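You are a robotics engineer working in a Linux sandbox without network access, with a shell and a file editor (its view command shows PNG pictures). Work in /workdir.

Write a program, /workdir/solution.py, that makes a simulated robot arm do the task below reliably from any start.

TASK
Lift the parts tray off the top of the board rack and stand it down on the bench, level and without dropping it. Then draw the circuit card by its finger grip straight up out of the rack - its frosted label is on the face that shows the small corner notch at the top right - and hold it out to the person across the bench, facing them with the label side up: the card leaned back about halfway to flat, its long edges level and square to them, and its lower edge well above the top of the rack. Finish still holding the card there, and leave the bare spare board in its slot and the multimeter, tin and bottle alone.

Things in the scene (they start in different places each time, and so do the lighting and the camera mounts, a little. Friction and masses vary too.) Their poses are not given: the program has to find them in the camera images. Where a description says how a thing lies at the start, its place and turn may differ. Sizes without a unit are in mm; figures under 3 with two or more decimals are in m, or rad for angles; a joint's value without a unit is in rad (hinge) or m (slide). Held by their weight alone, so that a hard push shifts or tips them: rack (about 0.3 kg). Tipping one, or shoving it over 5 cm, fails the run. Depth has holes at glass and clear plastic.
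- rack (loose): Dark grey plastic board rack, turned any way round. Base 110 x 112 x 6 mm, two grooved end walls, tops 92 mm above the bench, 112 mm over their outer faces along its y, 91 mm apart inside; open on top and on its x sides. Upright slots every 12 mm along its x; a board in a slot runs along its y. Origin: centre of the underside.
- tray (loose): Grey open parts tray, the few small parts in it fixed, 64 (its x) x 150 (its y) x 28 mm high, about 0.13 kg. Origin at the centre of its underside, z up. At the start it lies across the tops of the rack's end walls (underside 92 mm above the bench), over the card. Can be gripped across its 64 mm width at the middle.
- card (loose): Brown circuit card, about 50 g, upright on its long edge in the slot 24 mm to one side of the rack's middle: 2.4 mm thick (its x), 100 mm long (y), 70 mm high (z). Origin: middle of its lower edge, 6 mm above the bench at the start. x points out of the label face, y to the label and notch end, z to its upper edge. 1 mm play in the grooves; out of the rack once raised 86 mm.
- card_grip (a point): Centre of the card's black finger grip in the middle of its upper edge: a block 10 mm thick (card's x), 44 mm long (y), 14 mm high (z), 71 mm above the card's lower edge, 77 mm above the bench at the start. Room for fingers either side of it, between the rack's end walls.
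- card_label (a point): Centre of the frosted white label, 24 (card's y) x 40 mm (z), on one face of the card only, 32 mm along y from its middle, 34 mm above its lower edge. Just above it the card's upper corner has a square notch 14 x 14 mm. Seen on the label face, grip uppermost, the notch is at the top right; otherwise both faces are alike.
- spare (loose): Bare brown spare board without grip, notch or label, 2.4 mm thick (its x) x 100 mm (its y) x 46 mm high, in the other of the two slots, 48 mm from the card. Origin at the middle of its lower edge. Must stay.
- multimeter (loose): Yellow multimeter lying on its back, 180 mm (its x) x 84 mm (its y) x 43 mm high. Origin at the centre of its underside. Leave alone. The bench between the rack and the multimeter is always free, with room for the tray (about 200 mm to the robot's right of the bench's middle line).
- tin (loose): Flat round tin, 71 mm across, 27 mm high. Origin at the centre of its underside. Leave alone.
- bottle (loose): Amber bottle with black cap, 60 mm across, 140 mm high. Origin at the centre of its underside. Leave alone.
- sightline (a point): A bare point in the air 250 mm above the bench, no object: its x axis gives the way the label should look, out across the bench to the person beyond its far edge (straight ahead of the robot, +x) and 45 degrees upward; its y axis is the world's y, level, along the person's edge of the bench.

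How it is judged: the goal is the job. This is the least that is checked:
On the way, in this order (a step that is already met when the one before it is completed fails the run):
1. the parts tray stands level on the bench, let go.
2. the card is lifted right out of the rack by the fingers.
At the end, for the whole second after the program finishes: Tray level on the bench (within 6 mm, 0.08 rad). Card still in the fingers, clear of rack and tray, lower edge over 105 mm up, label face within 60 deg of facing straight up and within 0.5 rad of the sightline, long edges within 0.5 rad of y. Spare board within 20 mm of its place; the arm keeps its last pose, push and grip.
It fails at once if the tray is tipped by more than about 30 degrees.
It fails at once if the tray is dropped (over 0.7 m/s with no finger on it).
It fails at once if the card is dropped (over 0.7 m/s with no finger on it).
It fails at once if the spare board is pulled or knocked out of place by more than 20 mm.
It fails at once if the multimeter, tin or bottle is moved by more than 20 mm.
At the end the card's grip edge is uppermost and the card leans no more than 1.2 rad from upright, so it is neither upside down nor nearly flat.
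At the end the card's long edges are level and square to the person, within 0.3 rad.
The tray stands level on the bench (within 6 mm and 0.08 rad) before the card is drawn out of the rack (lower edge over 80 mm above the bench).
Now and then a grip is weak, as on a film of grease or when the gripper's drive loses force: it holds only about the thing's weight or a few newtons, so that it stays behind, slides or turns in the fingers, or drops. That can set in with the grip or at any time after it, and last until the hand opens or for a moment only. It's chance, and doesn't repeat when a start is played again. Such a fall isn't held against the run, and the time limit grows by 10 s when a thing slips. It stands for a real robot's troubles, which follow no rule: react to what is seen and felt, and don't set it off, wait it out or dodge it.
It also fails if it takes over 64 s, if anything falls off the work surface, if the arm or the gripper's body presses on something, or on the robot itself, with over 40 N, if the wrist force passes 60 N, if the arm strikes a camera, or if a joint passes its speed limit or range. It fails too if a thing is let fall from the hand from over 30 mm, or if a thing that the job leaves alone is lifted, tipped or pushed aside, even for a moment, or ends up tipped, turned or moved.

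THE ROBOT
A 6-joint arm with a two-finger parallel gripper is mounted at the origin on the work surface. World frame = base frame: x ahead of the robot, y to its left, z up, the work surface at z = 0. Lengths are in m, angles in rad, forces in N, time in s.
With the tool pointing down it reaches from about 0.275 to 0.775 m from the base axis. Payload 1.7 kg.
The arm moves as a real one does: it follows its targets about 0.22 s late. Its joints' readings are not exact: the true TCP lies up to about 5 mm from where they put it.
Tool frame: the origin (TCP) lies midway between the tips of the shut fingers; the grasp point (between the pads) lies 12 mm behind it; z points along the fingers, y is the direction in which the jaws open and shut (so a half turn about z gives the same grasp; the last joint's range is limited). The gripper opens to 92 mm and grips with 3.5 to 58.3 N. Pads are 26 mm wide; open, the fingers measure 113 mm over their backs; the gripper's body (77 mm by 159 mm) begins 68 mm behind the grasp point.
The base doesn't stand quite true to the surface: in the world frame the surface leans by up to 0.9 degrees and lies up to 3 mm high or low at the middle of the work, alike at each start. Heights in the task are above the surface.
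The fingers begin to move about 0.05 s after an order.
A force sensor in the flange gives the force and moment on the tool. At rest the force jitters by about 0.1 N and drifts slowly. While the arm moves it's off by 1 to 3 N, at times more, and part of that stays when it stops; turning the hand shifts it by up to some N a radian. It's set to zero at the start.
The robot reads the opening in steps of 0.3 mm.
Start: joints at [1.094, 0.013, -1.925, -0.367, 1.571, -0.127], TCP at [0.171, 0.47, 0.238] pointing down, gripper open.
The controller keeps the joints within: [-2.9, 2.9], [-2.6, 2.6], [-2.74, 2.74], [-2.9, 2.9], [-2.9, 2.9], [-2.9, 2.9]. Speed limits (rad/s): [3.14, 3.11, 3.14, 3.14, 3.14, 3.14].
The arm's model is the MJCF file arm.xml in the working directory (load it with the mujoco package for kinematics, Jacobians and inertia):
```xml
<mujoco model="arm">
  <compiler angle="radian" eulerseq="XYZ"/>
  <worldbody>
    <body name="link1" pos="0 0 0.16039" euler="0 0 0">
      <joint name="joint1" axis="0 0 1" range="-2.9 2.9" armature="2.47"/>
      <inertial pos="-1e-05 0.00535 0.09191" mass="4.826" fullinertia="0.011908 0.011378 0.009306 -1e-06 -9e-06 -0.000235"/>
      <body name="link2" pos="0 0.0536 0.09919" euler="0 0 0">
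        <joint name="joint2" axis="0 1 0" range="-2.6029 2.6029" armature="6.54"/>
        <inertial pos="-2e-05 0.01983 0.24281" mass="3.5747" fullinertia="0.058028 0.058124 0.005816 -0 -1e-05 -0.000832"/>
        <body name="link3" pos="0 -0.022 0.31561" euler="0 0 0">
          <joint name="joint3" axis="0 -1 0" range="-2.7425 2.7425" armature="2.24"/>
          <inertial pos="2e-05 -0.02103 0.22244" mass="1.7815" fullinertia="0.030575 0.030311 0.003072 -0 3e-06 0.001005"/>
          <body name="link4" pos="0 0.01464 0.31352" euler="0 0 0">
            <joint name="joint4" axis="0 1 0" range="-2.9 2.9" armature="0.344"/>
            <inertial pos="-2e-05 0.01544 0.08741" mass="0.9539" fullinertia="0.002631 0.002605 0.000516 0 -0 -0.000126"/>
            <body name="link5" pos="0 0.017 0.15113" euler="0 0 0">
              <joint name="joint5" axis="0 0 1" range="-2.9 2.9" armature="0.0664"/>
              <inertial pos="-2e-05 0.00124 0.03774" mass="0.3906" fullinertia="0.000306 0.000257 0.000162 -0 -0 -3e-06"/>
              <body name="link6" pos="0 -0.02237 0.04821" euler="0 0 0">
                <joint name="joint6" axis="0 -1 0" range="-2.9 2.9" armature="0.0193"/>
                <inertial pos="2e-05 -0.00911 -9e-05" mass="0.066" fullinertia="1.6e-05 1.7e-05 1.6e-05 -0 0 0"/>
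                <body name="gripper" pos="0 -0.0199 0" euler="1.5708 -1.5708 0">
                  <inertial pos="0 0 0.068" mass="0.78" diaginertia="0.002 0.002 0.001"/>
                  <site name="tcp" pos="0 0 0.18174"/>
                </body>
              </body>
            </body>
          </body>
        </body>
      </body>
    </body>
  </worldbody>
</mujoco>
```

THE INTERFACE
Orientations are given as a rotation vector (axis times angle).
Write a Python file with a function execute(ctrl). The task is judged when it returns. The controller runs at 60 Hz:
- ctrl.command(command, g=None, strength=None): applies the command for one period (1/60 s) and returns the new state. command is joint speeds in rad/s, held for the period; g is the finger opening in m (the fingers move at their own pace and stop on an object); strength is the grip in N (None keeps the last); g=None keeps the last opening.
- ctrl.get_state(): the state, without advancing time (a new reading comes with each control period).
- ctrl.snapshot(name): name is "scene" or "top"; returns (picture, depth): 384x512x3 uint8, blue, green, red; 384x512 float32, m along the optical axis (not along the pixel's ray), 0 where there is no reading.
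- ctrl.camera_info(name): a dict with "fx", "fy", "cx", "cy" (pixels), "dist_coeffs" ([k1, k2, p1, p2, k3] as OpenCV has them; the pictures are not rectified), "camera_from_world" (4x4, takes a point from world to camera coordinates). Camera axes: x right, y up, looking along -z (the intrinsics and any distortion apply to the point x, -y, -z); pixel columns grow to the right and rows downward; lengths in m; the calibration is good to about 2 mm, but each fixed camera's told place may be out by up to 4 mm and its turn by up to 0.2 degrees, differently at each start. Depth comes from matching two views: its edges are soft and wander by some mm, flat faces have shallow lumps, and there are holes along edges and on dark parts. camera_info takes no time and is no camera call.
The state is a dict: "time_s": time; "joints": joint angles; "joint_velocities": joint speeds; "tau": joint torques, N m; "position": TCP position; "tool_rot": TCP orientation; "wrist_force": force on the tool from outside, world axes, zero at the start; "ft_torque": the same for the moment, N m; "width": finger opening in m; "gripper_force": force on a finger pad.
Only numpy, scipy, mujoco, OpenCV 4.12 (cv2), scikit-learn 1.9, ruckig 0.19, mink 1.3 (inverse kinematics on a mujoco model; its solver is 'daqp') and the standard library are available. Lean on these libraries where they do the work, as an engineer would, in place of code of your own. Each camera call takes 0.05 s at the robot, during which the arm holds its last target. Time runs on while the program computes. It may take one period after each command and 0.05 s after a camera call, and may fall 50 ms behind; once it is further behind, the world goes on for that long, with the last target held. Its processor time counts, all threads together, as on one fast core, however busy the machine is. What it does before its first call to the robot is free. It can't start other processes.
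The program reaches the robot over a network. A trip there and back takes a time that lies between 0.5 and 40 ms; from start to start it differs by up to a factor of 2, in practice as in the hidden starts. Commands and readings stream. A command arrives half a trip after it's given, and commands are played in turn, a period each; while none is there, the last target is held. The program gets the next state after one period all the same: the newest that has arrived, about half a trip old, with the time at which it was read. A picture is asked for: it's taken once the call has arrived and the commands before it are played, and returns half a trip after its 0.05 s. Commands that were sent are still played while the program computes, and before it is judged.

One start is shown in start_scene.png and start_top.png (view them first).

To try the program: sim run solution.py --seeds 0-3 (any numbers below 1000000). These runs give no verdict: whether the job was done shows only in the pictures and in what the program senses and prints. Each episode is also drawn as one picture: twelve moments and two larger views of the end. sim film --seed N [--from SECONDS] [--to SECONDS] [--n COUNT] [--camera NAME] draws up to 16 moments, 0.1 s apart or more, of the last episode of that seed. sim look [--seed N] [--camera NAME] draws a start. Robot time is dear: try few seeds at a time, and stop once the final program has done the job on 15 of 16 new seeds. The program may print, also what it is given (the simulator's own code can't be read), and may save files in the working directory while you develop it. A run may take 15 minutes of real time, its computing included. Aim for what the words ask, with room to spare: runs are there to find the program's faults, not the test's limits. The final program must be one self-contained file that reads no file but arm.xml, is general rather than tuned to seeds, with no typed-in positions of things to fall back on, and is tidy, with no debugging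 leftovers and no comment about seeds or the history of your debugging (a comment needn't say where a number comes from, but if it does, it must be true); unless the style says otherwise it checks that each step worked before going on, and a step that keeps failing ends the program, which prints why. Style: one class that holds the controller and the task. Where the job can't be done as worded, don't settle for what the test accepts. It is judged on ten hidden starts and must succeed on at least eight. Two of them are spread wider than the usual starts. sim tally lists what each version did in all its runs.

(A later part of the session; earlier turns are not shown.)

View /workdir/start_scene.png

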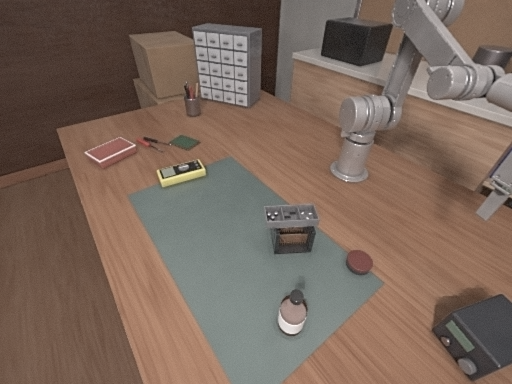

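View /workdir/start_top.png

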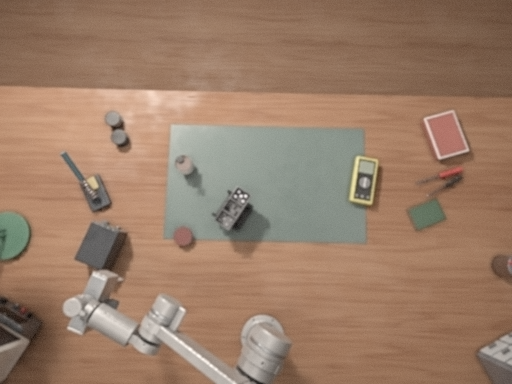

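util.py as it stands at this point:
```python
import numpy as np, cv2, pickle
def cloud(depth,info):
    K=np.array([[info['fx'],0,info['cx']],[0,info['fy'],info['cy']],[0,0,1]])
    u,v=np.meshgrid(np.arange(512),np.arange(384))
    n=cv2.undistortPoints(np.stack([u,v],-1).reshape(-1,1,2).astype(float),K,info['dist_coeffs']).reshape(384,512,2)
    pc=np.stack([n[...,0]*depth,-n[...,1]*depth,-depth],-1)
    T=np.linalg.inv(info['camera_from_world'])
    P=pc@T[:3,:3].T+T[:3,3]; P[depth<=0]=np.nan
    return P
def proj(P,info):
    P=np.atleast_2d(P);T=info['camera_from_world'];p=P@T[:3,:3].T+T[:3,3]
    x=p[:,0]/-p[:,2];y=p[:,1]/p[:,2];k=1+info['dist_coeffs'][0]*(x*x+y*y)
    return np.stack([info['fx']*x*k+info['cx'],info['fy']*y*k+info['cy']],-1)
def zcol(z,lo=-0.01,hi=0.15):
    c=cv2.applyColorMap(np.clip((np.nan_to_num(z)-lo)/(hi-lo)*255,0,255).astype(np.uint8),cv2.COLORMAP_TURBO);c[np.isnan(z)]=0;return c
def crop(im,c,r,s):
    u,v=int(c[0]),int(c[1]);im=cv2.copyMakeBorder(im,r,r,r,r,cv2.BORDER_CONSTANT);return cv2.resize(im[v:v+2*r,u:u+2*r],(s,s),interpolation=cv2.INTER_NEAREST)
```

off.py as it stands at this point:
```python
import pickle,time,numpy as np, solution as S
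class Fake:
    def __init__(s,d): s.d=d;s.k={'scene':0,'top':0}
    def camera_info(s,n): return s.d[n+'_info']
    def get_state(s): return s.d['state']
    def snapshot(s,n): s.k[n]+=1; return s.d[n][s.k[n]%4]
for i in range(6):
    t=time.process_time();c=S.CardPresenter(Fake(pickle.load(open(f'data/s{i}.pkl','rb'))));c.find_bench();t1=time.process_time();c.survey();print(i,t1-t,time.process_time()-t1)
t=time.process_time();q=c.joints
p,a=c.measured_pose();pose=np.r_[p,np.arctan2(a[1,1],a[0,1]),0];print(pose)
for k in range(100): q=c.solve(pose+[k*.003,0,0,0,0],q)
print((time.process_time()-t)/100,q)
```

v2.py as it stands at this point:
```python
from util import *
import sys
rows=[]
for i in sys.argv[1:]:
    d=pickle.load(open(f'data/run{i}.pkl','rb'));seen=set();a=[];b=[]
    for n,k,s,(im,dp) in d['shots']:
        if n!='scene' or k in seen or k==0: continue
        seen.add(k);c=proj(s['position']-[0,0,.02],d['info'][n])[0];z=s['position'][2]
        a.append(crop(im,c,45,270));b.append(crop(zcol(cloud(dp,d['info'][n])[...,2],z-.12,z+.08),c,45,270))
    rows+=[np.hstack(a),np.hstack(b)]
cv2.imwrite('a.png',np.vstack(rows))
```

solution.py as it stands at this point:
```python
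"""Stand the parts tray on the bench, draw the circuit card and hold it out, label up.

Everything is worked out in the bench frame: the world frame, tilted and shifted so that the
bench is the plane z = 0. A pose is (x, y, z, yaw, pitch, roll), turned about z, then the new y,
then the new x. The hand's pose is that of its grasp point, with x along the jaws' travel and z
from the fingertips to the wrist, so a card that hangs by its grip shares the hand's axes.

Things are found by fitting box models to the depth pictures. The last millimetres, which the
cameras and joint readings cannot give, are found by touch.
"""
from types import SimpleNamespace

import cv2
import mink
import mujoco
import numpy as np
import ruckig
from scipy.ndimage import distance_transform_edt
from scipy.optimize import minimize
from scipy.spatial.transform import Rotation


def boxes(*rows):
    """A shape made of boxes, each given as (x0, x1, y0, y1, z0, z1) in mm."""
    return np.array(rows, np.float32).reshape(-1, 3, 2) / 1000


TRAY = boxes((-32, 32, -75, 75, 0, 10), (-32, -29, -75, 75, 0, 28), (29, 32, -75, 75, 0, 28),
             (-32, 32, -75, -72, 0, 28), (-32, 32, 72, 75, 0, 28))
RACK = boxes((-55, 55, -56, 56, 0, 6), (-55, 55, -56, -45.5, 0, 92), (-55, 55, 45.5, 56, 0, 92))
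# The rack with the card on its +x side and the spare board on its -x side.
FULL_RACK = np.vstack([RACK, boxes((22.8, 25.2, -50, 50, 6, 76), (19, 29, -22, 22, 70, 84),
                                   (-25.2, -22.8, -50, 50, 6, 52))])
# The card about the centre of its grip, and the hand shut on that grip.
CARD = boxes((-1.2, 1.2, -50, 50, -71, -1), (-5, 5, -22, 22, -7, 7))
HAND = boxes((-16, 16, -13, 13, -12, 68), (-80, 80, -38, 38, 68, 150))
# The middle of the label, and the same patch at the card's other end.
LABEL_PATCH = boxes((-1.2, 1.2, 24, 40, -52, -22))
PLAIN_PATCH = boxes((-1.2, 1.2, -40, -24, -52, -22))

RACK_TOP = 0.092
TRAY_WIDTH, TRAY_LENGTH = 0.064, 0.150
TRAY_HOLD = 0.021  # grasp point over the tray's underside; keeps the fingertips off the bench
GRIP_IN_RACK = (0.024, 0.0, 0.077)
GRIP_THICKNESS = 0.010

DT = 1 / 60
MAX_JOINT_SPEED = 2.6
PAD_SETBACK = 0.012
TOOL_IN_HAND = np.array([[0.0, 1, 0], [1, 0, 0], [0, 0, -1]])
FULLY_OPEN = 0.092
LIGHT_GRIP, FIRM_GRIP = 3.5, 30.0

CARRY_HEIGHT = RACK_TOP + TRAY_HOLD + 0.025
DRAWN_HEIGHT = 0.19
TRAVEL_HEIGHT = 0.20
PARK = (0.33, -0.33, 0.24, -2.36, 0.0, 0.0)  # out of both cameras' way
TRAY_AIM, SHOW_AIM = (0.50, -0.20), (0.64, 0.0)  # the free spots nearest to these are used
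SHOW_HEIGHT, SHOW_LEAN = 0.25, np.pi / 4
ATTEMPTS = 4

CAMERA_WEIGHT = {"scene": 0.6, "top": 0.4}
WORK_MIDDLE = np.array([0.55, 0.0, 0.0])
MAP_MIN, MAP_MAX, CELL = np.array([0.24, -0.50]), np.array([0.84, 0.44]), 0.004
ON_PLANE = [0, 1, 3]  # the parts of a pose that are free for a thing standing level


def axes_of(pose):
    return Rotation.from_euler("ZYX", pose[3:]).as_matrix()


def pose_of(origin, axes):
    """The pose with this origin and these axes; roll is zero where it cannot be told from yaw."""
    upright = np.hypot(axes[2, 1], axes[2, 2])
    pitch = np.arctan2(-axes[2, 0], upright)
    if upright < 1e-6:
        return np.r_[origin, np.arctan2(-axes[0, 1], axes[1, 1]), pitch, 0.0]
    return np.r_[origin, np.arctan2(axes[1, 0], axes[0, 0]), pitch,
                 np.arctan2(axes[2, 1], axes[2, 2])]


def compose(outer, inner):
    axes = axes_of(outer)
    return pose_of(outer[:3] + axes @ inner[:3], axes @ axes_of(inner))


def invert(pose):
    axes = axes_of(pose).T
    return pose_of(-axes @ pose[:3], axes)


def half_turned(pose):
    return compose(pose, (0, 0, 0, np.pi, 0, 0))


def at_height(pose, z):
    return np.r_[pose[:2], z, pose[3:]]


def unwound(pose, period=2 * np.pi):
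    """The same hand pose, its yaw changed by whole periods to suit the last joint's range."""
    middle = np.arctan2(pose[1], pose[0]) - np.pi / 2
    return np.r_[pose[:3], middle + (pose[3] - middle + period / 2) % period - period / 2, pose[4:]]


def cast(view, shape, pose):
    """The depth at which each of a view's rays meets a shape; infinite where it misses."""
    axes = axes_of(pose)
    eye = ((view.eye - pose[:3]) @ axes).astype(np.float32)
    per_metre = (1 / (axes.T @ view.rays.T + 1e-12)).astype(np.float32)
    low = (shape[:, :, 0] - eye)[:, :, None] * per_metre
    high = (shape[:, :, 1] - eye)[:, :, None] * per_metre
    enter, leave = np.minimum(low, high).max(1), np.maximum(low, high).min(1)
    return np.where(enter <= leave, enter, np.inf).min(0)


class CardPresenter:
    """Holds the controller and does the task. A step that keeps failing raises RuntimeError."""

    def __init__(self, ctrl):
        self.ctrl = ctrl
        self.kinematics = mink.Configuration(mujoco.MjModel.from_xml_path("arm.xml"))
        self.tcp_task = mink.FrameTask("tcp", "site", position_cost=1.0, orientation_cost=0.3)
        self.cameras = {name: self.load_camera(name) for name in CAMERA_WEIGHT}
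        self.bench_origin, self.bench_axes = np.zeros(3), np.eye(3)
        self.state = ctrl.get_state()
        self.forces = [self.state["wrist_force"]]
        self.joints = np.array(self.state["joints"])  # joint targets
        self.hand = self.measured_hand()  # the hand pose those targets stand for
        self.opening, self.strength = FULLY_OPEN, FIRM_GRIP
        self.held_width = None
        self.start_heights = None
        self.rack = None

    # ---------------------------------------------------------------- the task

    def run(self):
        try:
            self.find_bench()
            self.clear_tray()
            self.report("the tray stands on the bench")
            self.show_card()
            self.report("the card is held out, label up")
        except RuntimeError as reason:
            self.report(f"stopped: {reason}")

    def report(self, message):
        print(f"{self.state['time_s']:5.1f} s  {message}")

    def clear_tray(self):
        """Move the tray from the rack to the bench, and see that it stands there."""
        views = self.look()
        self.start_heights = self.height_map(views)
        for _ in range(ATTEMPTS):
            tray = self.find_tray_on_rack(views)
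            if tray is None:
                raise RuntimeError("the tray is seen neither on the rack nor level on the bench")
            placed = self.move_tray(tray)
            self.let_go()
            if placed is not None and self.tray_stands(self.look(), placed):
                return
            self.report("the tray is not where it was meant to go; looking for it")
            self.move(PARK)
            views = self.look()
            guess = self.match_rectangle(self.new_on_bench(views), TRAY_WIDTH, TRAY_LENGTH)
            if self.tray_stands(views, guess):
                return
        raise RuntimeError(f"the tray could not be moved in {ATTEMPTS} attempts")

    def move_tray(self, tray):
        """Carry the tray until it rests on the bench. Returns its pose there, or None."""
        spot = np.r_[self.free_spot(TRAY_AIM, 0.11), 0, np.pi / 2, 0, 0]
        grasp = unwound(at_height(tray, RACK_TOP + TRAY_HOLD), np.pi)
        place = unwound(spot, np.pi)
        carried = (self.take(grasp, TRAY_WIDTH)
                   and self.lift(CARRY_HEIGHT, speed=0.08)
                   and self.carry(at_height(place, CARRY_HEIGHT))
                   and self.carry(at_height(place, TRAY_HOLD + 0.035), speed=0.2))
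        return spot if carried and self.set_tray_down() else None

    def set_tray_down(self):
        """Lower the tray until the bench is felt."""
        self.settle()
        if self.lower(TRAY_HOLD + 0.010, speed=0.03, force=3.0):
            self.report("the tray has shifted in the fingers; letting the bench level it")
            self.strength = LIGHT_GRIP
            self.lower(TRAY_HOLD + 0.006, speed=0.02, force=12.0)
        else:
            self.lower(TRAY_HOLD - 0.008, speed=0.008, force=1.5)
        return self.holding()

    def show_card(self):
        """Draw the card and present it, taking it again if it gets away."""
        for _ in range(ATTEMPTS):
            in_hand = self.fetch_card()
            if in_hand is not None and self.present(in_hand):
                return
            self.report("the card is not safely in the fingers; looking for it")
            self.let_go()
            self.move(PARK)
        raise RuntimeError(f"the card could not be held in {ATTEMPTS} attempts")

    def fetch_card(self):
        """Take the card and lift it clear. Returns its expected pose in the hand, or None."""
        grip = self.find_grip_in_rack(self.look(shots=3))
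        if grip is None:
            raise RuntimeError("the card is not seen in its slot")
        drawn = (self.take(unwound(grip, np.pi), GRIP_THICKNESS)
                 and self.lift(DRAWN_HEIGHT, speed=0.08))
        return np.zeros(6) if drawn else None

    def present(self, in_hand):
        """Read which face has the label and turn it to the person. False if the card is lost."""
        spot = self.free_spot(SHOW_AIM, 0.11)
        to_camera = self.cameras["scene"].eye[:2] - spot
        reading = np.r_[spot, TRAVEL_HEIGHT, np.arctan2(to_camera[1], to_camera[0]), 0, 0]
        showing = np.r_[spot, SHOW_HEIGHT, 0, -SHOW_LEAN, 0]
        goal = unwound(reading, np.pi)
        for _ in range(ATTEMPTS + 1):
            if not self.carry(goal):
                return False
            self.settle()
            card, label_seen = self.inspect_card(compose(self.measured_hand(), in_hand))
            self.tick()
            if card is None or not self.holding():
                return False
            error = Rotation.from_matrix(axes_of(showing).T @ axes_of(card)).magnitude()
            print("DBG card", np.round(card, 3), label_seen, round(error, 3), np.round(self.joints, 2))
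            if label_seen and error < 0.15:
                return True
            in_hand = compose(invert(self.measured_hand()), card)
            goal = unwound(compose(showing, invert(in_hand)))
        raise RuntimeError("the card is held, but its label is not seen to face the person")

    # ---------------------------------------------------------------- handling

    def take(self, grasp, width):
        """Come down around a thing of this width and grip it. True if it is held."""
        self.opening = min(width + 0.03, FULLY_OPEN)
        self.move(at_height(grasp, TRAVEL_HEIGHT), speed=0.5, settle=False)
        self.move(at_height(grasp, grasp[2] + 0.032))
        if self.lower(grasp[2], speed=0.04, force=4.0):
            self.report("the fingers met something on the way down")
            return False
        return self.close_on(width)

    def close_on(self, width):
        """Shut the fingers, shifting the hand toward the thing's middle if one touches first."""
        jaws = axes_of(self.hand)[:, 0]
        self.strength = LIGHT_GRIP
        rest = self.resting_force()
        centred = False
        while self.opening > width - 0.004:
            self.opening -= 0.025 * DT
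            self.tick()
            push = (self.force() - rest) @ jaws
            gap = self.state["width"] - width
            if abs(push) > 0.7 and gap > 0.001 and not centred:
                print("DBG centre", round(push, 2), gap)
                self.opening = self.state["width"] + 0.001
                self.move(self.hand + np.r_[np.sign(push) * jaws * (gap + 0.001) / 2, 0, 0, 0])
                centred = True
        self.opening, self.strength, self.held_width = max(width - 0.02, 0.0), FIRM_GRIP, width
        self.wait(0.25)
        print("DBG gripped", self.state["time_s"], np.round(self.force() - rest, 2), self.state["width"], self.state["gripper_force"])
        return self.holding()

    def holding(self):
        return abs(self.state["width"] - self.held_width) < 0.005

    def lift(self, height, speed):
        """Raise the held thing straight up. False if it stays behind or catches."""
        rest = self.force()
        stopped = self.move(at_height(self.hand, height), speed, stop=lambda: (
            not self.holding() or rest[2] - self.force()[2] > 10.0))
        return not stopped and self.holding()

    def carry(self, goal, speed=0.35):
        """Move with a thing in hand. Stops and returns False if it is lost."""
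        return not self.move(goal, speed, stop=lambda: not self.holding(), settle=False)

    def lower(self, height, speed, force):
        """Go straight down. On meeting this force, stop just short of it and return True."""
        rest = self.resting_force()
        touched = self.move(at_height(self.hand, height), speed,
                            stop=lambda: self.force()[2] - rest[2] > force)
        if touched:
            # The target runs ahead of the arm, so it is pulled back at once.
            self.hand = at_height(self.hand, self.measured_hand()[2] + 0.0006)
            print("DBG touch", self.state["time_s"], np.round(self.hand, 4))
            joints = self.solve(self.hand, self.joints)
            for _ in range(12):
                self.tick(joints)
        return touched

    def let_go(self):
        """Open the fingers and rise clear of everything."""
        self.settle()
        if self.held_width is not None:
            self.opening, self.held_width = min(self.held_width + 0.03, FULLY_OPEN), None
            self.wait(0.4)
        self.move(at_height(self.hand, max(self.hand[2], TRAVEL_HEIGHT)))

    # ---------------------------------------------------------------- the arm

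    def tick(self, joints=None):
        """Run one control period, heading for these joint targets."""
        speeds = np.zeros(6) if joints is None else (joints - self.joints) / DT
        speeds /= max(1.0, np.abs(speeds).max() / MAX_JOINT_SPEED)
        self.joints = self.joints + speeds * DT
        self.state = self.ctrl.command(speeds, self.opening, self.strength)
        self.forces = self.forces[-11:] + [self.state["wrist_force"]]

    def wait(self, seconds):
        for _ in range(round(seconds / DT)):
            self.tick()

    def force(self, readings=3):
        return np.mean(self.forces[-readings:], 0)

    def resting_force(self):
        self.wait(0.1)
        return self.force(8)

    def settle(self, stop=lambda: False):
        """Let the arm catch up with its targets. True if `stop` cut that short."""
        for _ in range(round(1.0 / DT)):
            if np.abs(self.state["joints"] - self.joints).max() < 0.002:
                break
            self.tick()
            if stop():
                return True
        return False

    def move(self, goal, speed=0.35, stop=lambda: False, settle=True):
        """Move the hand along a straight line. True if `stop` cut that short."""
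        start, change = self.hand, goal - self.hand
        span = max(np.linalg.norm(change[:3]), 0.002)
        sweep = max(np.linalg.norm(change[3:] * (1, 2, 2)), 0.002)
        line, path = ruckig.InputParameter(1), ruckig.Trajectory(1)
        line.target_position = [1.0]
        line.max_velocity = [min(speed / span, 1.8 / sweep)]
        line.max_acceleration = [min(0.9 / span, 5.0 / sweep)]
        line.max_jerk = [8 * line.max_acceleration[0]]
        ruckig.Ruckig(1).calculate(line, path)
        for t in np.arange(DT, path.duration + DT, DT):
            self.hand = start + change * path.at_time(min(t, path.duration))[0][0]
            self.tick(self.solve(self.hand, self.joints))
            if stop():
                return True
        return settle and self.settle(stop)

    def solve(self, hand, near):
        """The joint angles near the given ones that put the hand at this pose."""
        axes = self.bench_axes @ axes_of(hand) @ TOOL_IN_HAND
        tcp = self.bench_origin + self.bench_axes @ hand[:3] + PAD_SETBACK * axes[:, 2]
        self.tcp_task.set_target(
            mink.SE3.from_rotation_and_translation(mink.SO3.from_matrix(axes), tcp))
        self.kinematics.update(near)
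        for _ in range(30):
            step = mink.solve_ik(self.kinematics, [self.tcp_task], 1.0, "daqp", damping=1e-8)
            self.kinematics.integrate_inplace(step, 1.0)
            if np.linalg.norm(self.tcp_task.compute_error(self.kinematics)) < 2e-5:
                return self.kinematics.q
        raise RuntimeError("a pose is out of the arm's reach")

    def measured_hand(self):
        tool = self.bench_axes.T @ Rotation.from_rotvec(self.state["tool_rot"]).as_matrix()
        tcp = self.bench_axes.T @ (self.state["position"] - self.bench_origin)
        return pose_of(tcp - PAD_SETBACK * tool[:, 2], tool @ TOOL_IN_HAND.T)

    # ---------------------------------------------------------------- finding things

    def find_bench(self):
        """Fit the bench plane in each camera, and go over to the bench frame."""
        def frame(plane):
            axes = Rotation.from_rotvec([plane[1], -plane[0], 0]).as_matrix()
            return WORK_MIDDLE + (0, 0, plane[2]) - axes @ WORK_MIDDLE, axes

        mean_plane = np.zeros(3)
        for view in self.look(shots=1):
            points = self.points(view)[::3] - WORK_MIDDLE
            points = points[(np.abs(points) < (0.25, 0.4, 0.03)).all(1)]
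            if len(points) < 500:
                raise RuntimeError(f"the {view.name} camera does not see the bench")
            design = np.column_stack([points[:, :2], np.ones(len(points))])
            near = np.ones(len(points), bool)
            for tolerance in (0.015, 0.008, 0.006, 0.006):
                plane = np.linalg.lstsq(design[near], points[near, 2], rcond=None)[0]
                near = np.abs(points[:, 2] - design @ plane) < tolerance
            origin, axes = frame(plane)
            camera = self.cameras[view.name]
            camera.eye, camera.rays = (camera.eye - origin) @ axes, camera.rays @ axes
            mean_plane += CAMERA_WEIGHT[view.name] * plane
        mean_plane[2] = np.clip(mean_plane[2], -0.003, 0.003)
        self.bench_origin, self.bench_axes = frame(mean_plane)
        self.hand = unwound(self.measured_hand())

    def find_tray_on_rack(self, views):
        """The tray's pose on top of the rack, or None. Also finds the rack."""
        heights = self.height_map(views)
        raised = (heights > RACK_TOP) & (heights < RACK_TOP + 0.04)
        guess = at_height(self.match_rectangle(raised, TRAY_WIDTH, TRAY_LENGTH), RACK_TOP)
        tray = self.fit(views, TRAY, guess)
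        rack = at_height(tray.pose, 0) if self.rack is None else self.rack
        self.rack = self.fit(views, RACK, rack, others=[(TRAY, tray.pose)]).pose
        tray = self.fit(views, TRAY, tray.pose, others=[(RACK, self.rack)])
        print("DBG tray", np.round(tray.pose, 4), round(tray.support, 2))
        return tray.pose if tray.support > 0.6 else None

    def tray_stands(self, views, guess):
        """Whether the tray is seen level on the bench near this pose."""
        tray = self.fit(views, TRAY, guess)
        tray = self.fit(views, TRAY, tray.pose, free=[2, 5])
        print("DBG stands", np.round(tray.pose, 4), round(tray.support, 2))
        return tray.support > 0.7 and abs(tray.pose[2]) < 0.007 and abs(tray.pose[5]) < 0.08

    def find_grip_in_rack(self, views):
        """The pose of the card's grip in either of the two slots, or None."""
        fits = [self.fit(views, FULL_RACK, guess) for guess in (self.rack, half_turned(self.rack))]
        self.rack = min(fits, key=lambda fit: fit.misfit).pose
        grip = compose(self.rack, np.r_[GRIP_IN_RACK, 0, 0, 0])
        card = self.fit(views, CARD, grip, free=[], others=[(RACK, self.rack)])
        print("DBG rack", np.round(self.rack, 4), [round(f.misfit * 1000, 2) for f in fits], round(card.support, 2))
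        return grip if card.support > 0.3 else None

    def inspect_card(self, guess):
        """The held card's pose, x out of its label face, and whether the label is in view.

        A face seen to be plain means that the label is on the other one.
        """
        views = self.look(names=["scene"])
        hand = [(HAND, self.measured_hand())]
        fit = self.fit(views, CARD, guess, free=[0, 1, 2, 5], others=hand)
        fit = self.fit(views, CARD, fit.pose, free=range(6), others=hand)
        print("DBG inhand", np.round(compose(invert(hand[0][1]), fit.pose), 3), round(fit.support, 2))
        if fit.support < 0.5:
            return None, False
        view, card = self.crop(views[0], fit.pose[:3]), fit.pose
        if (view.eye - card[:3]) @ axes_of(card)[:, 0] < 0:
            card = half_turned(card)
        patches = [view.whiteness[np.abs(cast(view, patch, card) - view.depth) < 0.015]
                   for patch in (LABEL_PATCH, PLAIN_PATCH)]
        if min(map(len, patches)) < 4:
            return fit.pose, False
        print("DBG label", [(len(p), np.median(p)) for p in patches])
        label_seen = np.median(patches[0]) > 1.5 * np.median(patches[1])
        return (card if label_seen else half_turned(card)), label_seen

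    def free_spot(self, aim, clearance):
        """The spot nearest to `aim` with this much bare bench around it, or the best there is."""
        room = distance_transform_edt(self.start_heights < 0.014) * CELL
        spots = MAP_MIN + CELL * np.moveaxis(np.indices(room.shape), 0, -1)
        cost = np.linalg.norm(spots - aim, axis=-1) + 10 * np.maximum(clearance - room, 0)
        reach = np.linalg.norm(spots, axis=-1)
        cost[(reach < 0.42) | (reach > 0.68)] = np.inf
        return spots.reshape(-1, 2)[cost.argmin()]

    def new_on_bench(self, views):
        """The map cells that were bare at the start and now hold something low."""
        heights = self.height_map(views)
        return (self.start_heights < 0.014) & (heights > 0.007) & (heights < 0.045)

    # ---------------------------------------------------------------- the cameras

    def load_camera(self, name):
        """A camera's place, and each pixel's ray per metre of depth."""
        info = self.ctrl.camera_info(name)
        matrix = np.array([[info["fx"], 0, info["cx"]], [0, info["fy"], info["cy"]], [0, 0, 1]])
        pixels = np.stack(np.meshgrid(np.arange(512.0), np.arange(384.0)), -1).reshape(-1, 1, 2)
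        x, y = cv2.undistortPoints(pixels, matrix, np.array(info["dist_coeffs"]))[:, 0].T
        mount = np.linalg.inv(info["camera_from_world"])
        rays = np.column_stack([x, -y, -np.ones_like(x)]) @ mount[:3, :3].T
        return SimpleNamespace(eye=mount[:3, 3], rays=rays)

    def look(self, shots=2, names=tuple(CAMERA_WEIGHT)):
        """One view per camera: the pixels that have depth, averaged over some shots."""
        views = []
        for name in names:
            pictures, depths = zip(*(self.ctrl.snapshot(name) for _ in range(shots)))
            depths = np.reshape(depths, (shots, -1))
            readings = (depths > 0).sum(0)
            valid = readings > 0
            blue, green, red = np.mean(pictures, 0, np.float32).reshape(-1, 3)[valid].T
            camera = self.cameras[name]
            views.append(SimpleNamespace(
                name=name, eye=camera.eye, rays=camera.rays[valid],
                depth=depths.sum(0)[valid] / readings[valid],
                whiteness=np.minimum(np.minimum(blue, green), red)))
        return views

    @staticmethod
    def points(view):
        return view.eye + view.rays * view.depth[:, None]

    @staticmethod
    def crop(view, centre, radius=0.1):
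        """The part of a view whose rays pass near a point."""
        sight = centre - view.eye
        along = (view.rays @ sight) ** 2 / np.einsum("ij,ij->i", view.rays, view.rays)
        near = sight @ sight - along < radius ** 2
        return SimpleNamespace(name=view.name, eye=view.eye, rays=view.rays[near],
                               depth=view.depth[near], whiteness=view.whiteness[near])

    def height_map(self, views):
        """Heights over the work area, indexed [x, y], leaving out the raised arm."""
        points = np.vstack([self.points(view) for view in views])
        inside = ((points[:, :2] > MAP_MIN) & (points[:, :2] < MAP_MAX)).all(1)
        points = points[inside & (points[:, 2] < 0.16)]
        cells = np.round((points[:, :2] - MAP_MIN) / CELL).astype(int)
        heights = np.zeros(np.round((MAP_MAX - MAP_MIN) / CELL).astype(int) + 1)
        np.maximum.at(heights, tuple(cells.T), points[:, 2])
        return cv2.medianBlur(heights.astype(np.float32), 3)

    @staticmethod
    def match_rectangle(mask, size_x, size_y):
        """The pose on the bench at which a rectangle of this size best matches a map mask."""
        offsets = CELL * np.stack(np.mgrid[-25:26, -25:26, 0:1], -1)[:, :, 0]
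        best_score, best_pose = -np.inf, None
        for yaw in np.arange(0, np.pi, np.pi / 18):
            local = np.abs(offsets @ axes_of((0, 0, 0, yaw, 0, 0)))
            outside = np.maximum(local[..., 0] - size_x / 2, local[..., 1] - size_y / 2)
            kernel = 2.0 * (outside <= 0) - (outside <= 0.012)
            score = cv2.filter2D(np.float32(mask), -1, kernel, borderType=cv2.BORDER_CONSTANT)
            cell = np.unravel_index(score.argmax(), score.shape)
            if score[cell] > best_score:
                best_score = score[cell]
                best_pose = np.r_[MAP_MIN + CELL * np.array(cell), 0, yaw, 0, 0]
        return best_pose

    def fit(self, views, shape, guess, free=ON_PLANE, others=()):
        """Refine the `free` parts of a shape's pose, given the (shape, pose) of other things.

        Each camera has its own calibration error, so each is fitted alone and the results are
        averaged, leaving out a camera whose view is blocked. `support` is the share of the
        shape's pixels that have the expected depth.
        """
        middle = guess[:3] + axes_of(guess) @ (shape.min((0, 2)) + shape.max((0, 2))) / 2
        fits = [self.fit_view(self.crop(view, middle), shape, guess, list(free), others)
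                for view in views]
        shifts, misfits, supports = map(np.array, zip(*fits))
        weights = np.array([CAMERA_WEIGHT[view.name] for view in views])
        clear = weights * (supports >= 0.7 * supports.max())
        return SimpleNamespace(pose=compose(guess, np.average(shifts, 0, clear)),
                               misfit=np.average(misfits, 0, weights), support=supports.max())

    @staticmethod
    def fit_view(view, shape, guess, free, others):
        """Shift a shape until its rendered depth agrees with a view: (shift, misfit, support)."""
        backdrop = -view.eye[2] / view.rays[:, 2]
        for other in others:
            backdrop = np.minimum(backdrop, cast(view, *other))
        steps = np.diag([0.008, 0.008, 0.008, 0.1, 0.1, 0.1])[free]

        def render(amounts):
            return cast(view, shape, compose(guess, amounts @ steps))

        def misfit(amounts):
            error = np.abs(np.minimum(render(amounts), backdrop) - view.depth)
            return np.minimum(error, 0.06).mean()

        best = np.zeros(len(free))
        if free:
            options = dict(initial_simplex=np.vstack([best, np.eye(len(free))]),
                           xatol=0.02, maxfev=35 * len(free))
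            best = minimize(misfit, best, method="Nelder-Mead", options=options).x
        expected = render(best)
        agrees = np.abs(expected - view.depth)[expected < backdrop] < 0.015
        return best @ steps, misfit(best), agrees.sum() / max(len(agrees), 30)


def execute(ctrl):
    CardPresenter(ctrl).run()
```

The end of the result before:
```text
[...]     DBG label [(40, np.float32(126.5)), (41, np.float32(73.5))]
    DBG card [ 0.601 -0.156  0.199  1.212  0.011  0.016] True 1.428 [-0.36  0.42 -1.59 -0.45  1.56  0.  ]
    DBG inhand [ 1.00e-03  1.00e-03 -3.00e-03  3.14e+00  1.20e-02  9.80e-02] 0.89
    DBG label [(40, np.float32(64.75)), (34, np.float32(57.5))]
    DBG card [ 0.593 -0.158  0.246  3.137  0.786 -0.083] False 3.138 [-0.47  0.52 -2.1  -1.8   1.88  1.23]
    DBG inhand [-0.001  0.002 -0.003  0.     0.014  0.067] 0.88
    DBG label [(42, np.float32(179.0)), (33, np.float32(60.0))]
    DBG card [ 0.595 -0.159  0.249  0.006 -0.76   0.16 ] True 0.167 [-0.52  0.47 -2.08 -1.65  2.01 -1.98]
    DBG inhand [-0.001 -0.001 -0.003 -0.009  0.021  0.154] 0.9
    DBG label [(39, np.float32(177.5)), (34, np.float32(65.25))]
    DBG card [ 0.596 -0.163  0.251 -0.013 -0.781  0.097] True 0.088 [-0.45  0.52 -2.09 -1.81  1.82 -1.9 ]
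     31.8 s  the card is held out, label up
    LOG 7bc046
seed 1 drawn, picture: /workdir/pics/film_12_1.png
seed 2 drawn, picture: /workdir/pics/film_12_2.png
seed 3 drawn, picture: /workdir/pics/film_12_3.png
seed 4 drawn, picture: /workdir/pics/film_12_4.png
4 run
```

```bash
cd /workdir; cat > v2.py <<'E'
from util import *
import sys
T=[]
for i in sys.argv[1:]:
    d=pickle.load(open(f'data/run{i}.pkl','rb'));seen=set()
    for n,k,s,(im,dp) in d['shots']:
        if n!='scene' or k in seen or s['gripper_force']<1: continue
        seen.add(k);c=proj(s['position']-[0,0,.02],d['info'][n])[0];z=s['position'][2]
        t=np.vstack([crop(im,c,30,300),crop(zcol(cloud(dp,d['info'][n])[...,2],z-.12,z+.08),c,30,300)]);cv2.putText(t,f"{i} {s['time_s']:.1f}",(5,20),0,.6,(255,255,255),2);T.append(t)
while len(T)%5:T.append(T[0]*0)
cv2.imwrite('a.png',np.vstack([np.hstack(T[k:k+5]) for k in range(0,len(T),5)]))
E
python3 v2.py 4 1 2 3
```

View /workdir/a.png

View /workdir/pics/film_12_4.png

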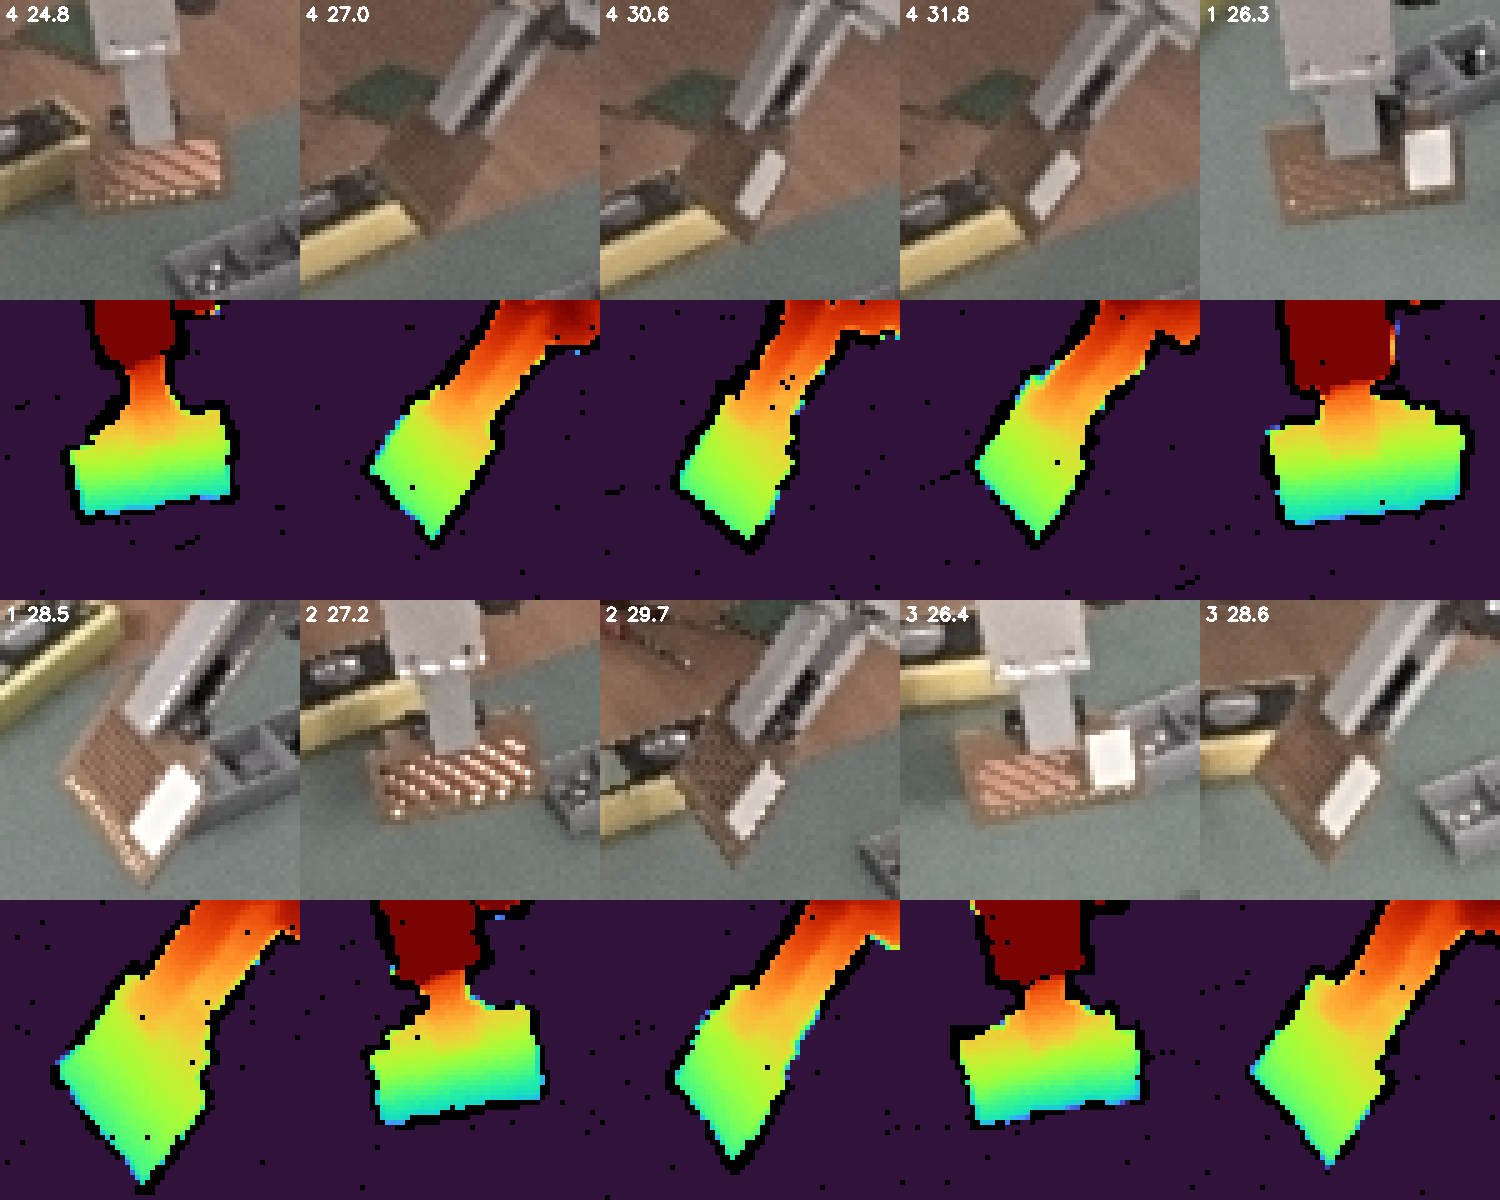

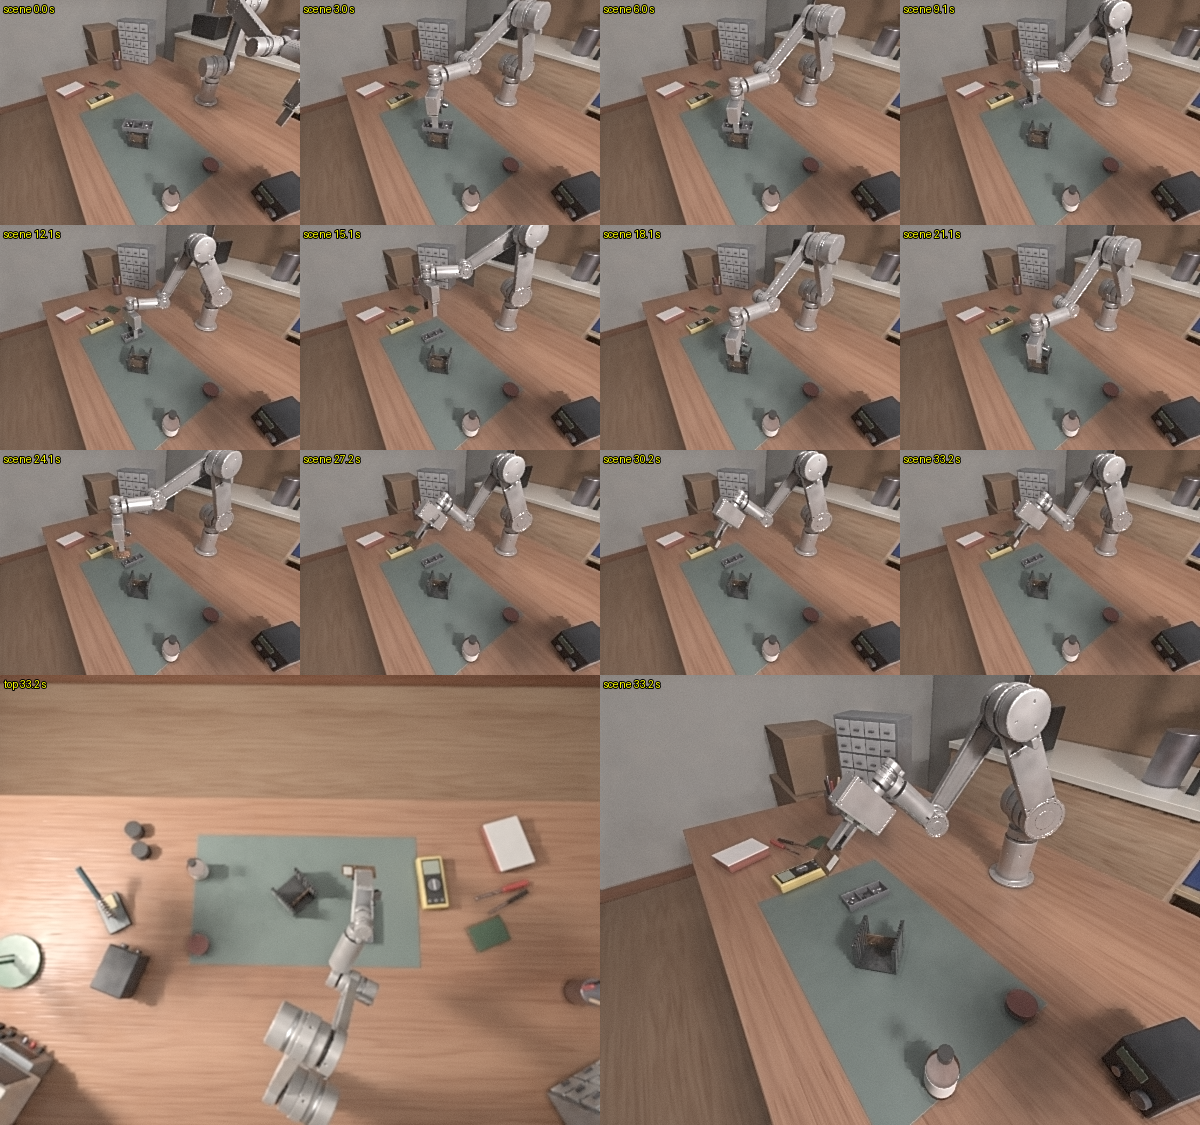

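```bash
cd /workdir; cat > ed.py <<'E'
s=open('solution.py').read()
def rep(a,b):
    global s
    assert s.count(a)==1,(s.count(a),a); s=s.replace(a,b)
def between(a,b,new):
    global s
    i=s.index(a);j=s.index(b,i);s=s[:i]+new+s[j:]
def save(): open('solution.py','w').write(s)
E
python3 - <<'E'
from ed import *
between('# The card about the centre','HAND =','''# The card about the centre of its grip, without and with its notch, and the hand shut on that grip.
CARD = boxes((-1.2, 1.2, -50, 50, -71, -1), (-5, 5, -22, 22, -7, 7))
NOTCHED_CARD = boxes((-1.2, 1.2, -50, 36, -71, -1), (-1.2, 1.2, 36, 50, -71, -15),
                     (-5, 5, -22, 22, -7, 7))
''')
between('    def inspect_card','    def free_spot','''    def inspect_card(self, guess):
        """The held card's pose, x out of its label face, and whether the label is in view.

        A face seen to be plain means that the label is on the other one.
        """
        views = self.look(names=["scene"])
        hand = [(HAND, self.measured_hand())]
        rough = self.fit(views, CARD, guess, free=BETWEEN_PADS, others=hand)
        if rough.support < 0.5:
            return None, False
        card, label_seen = self.read_face(views[0], rough.pose)
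        fit = self.fit(views, NOTCHED_CARD, card, free=BETWEEN_PADS, others=hand)
        print("DBG inhand", np.round(compose(invert(hand[0][1]), fit.pose), 3).tolist(), round(fit.support, 2))
        return fit.pose, label_seen

    def read_face(self, view, card):
        """A card's pose with x turned out of its label face, and whether the view shows it."""
        view = self.crop(view, card[:3])
        if (view.eye - card[:3]) @ axes_of(card)[:, 0] < 0:
            card = half_turned(card)
        patches = [view.colour[np.abs(cast(view, patch, card) - view.depth) < 0.015]
                   for patch in (LABEL_PATCH, PLAIN_PATCH)]
        label_seen = False
        if min(map(len, patches)) >= 4:
            label, plain = (np.median(patch, 0) for patch in patches)
            print("DBG label", label, plain, round(label.min() / label.max() - plain.min() / plain.max(), 2))
            # Glare makes the copper tracks bright too, but leaves them their colour.
            paler = label.min() / label.max() > plain.min() / plain.max() + 0.12
            label_seen = paler and label.min() > 1.2 * plain.min()
        return (card if label_seen else half_turned(card)), label_seen

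''')
rep('''ON_PLANE = [0, 1, 3]  # the parts of a pose that are free for a thing standing level
''','''# The parts of a pose that are free for a thing standing level, and for one in the fingers.
ON_PLANE, BETWEEN_PADS = (0, 1, 3), (0, 1, 2, 5)
''')
rep('''            blue, green, red = np.mean(pictures, 0, np.float32).reshape(-1, 3)[valid].T
''','')
rep('whiteness=np.minimum(np.minimum(blue, green), red)))','colour=np.mean(pictures, 0, np.float32).reshape(-1, 3)[valid]))')
rep('whiteness=view.whiteness[near]','colour=view.colour[near]')
rep('''        grip = self.find_grip_in_rack(self.look(shots=3))
''','''        views = self.look(shots=3)
        self.start_heights = np.maximum(self.start_heights, self.height_map(views))
        grip = self.find_grip_in_rack(views)
''')
save()
E
cat > off.py <<'E'
import pickle,sys,numpy as np, solution as S
class Fake:
    def __init__(s,d): s.d=d;s.at(0)
    def at(s,k): s.sh=[x for x in s.d['shots'] if x[1]==k];s.i={'scene':-1,'top':-1}
    def camera_info(s,n): return s.d['info'][n]
    def get_state(s): return s.sh[0][2]
    def snapshot(s,n): s.i[n]+=1;l=[x[3] for x in s.sh if x[0]==n]; return l[s.i[n]%len(l)]
def load(i):
    d=pickle.load(open(f'data/run{i}.pkl','rb'));f=Fake(d);c=S.CardPresenter(f);c.find_bench();return d,f,c
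if __name__=='__main__':
  for i in sys.argv[1:]:
    d,f,c=load(i);print('run',i)
    for k in sorted({x[1] for x in d['shots'] if x[2]['width']<.02}):
        f.at(k);c.state=f.get_state();c.inspect_card(c.measured_hand())
E
python3 off.py 0 1 2 3 4
```

```text
run 0
DBG label [ 86.5 101.5 133.5] [ 78.   92.5 117. ] -0.02
DBG inhand [-0.0, 0.001, -0.001, 3.142, -0.0, 0.01] 0.9
DBG label [204.5 211.  218. ] [ 84.25  99.25 127.  ] 0.27
DBG inhand [-0.0, -0.006, -0.002, -3.142, 0.0, -0.0] 0.9
DBG label [166.5  171.5  177.25] [58.  68.5 86.5] 0.27
DBG inhand [0.003, -0.003, 0.001, 3.142, 0.0, -0.012] 0.94
run 1
DBG label [211.25 217.75 224.5 ] [ 84.5 101.5 131.5] 0.3
DBG inhand [-0.003, -0.007, -0.002, -3.142, -0.0, 0.015] 0.89
DBG label [246. 249. 254.] [ 91.  109.5 140.5] 0.32
DBG inhand [0.003, -0.009, -0.0, 3.142, 0.0, -0.011] 0.91
run 2
DBG label [106. 126. 168.] [ 81.75  99.5  132.  ] 0.01
DBG inhand [-0.003, 0.0, -0.002, -0.0, 0.0, 0.01] 0.92
DBG label [197.75 205.5  216.  ] [65.  77.  96.5] 0.24
DBG inhand [-0.003, 0.007, 0.001, -0.0, -0.0, 0.021] 0.9
run 3
DBG label [236. 243. 248.] [126.25 150.5  197.75] 0.31
DBG inhand [-0.006, 0.002, -0.002, 3.142, -0.0, 0.001] 0.88
DBG label [219.   227.25 235.  ] [ 73.5   90.75 119.  ] 0.31
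DBG inhand [0.0, -0.005, -0.002, 3.142, -0.0, 0.005] 0.89
run 4
DBG label [127.   148.75 192.75] [ 73.25  90.   117.  ] 0.03
DBG inhand [-0.005, 0.002, -0.001, -0.0, 0.0, 0.009] 0.88
DBG label [ 65.  78. 102.] [57.  69.5 90.5] 0.01
DBG inhand [0.002, 0.001, 0.0, -0.0, -0.0, -0.036] 0.89
DBG label [179.  186.  196.5] [60. 73. 95.] 0.28
DBG inhand [-0.002, 0.004, -0.001, -0.0, -0.0, 0.018] 0.89
DBG label [179.  186.  196.5] [ 64.75  77.5  100.  ] 0.26
DBG inhand [-0.002, 0.005, -0.0, 0.0, 0.0, 0.016] 0.91
```

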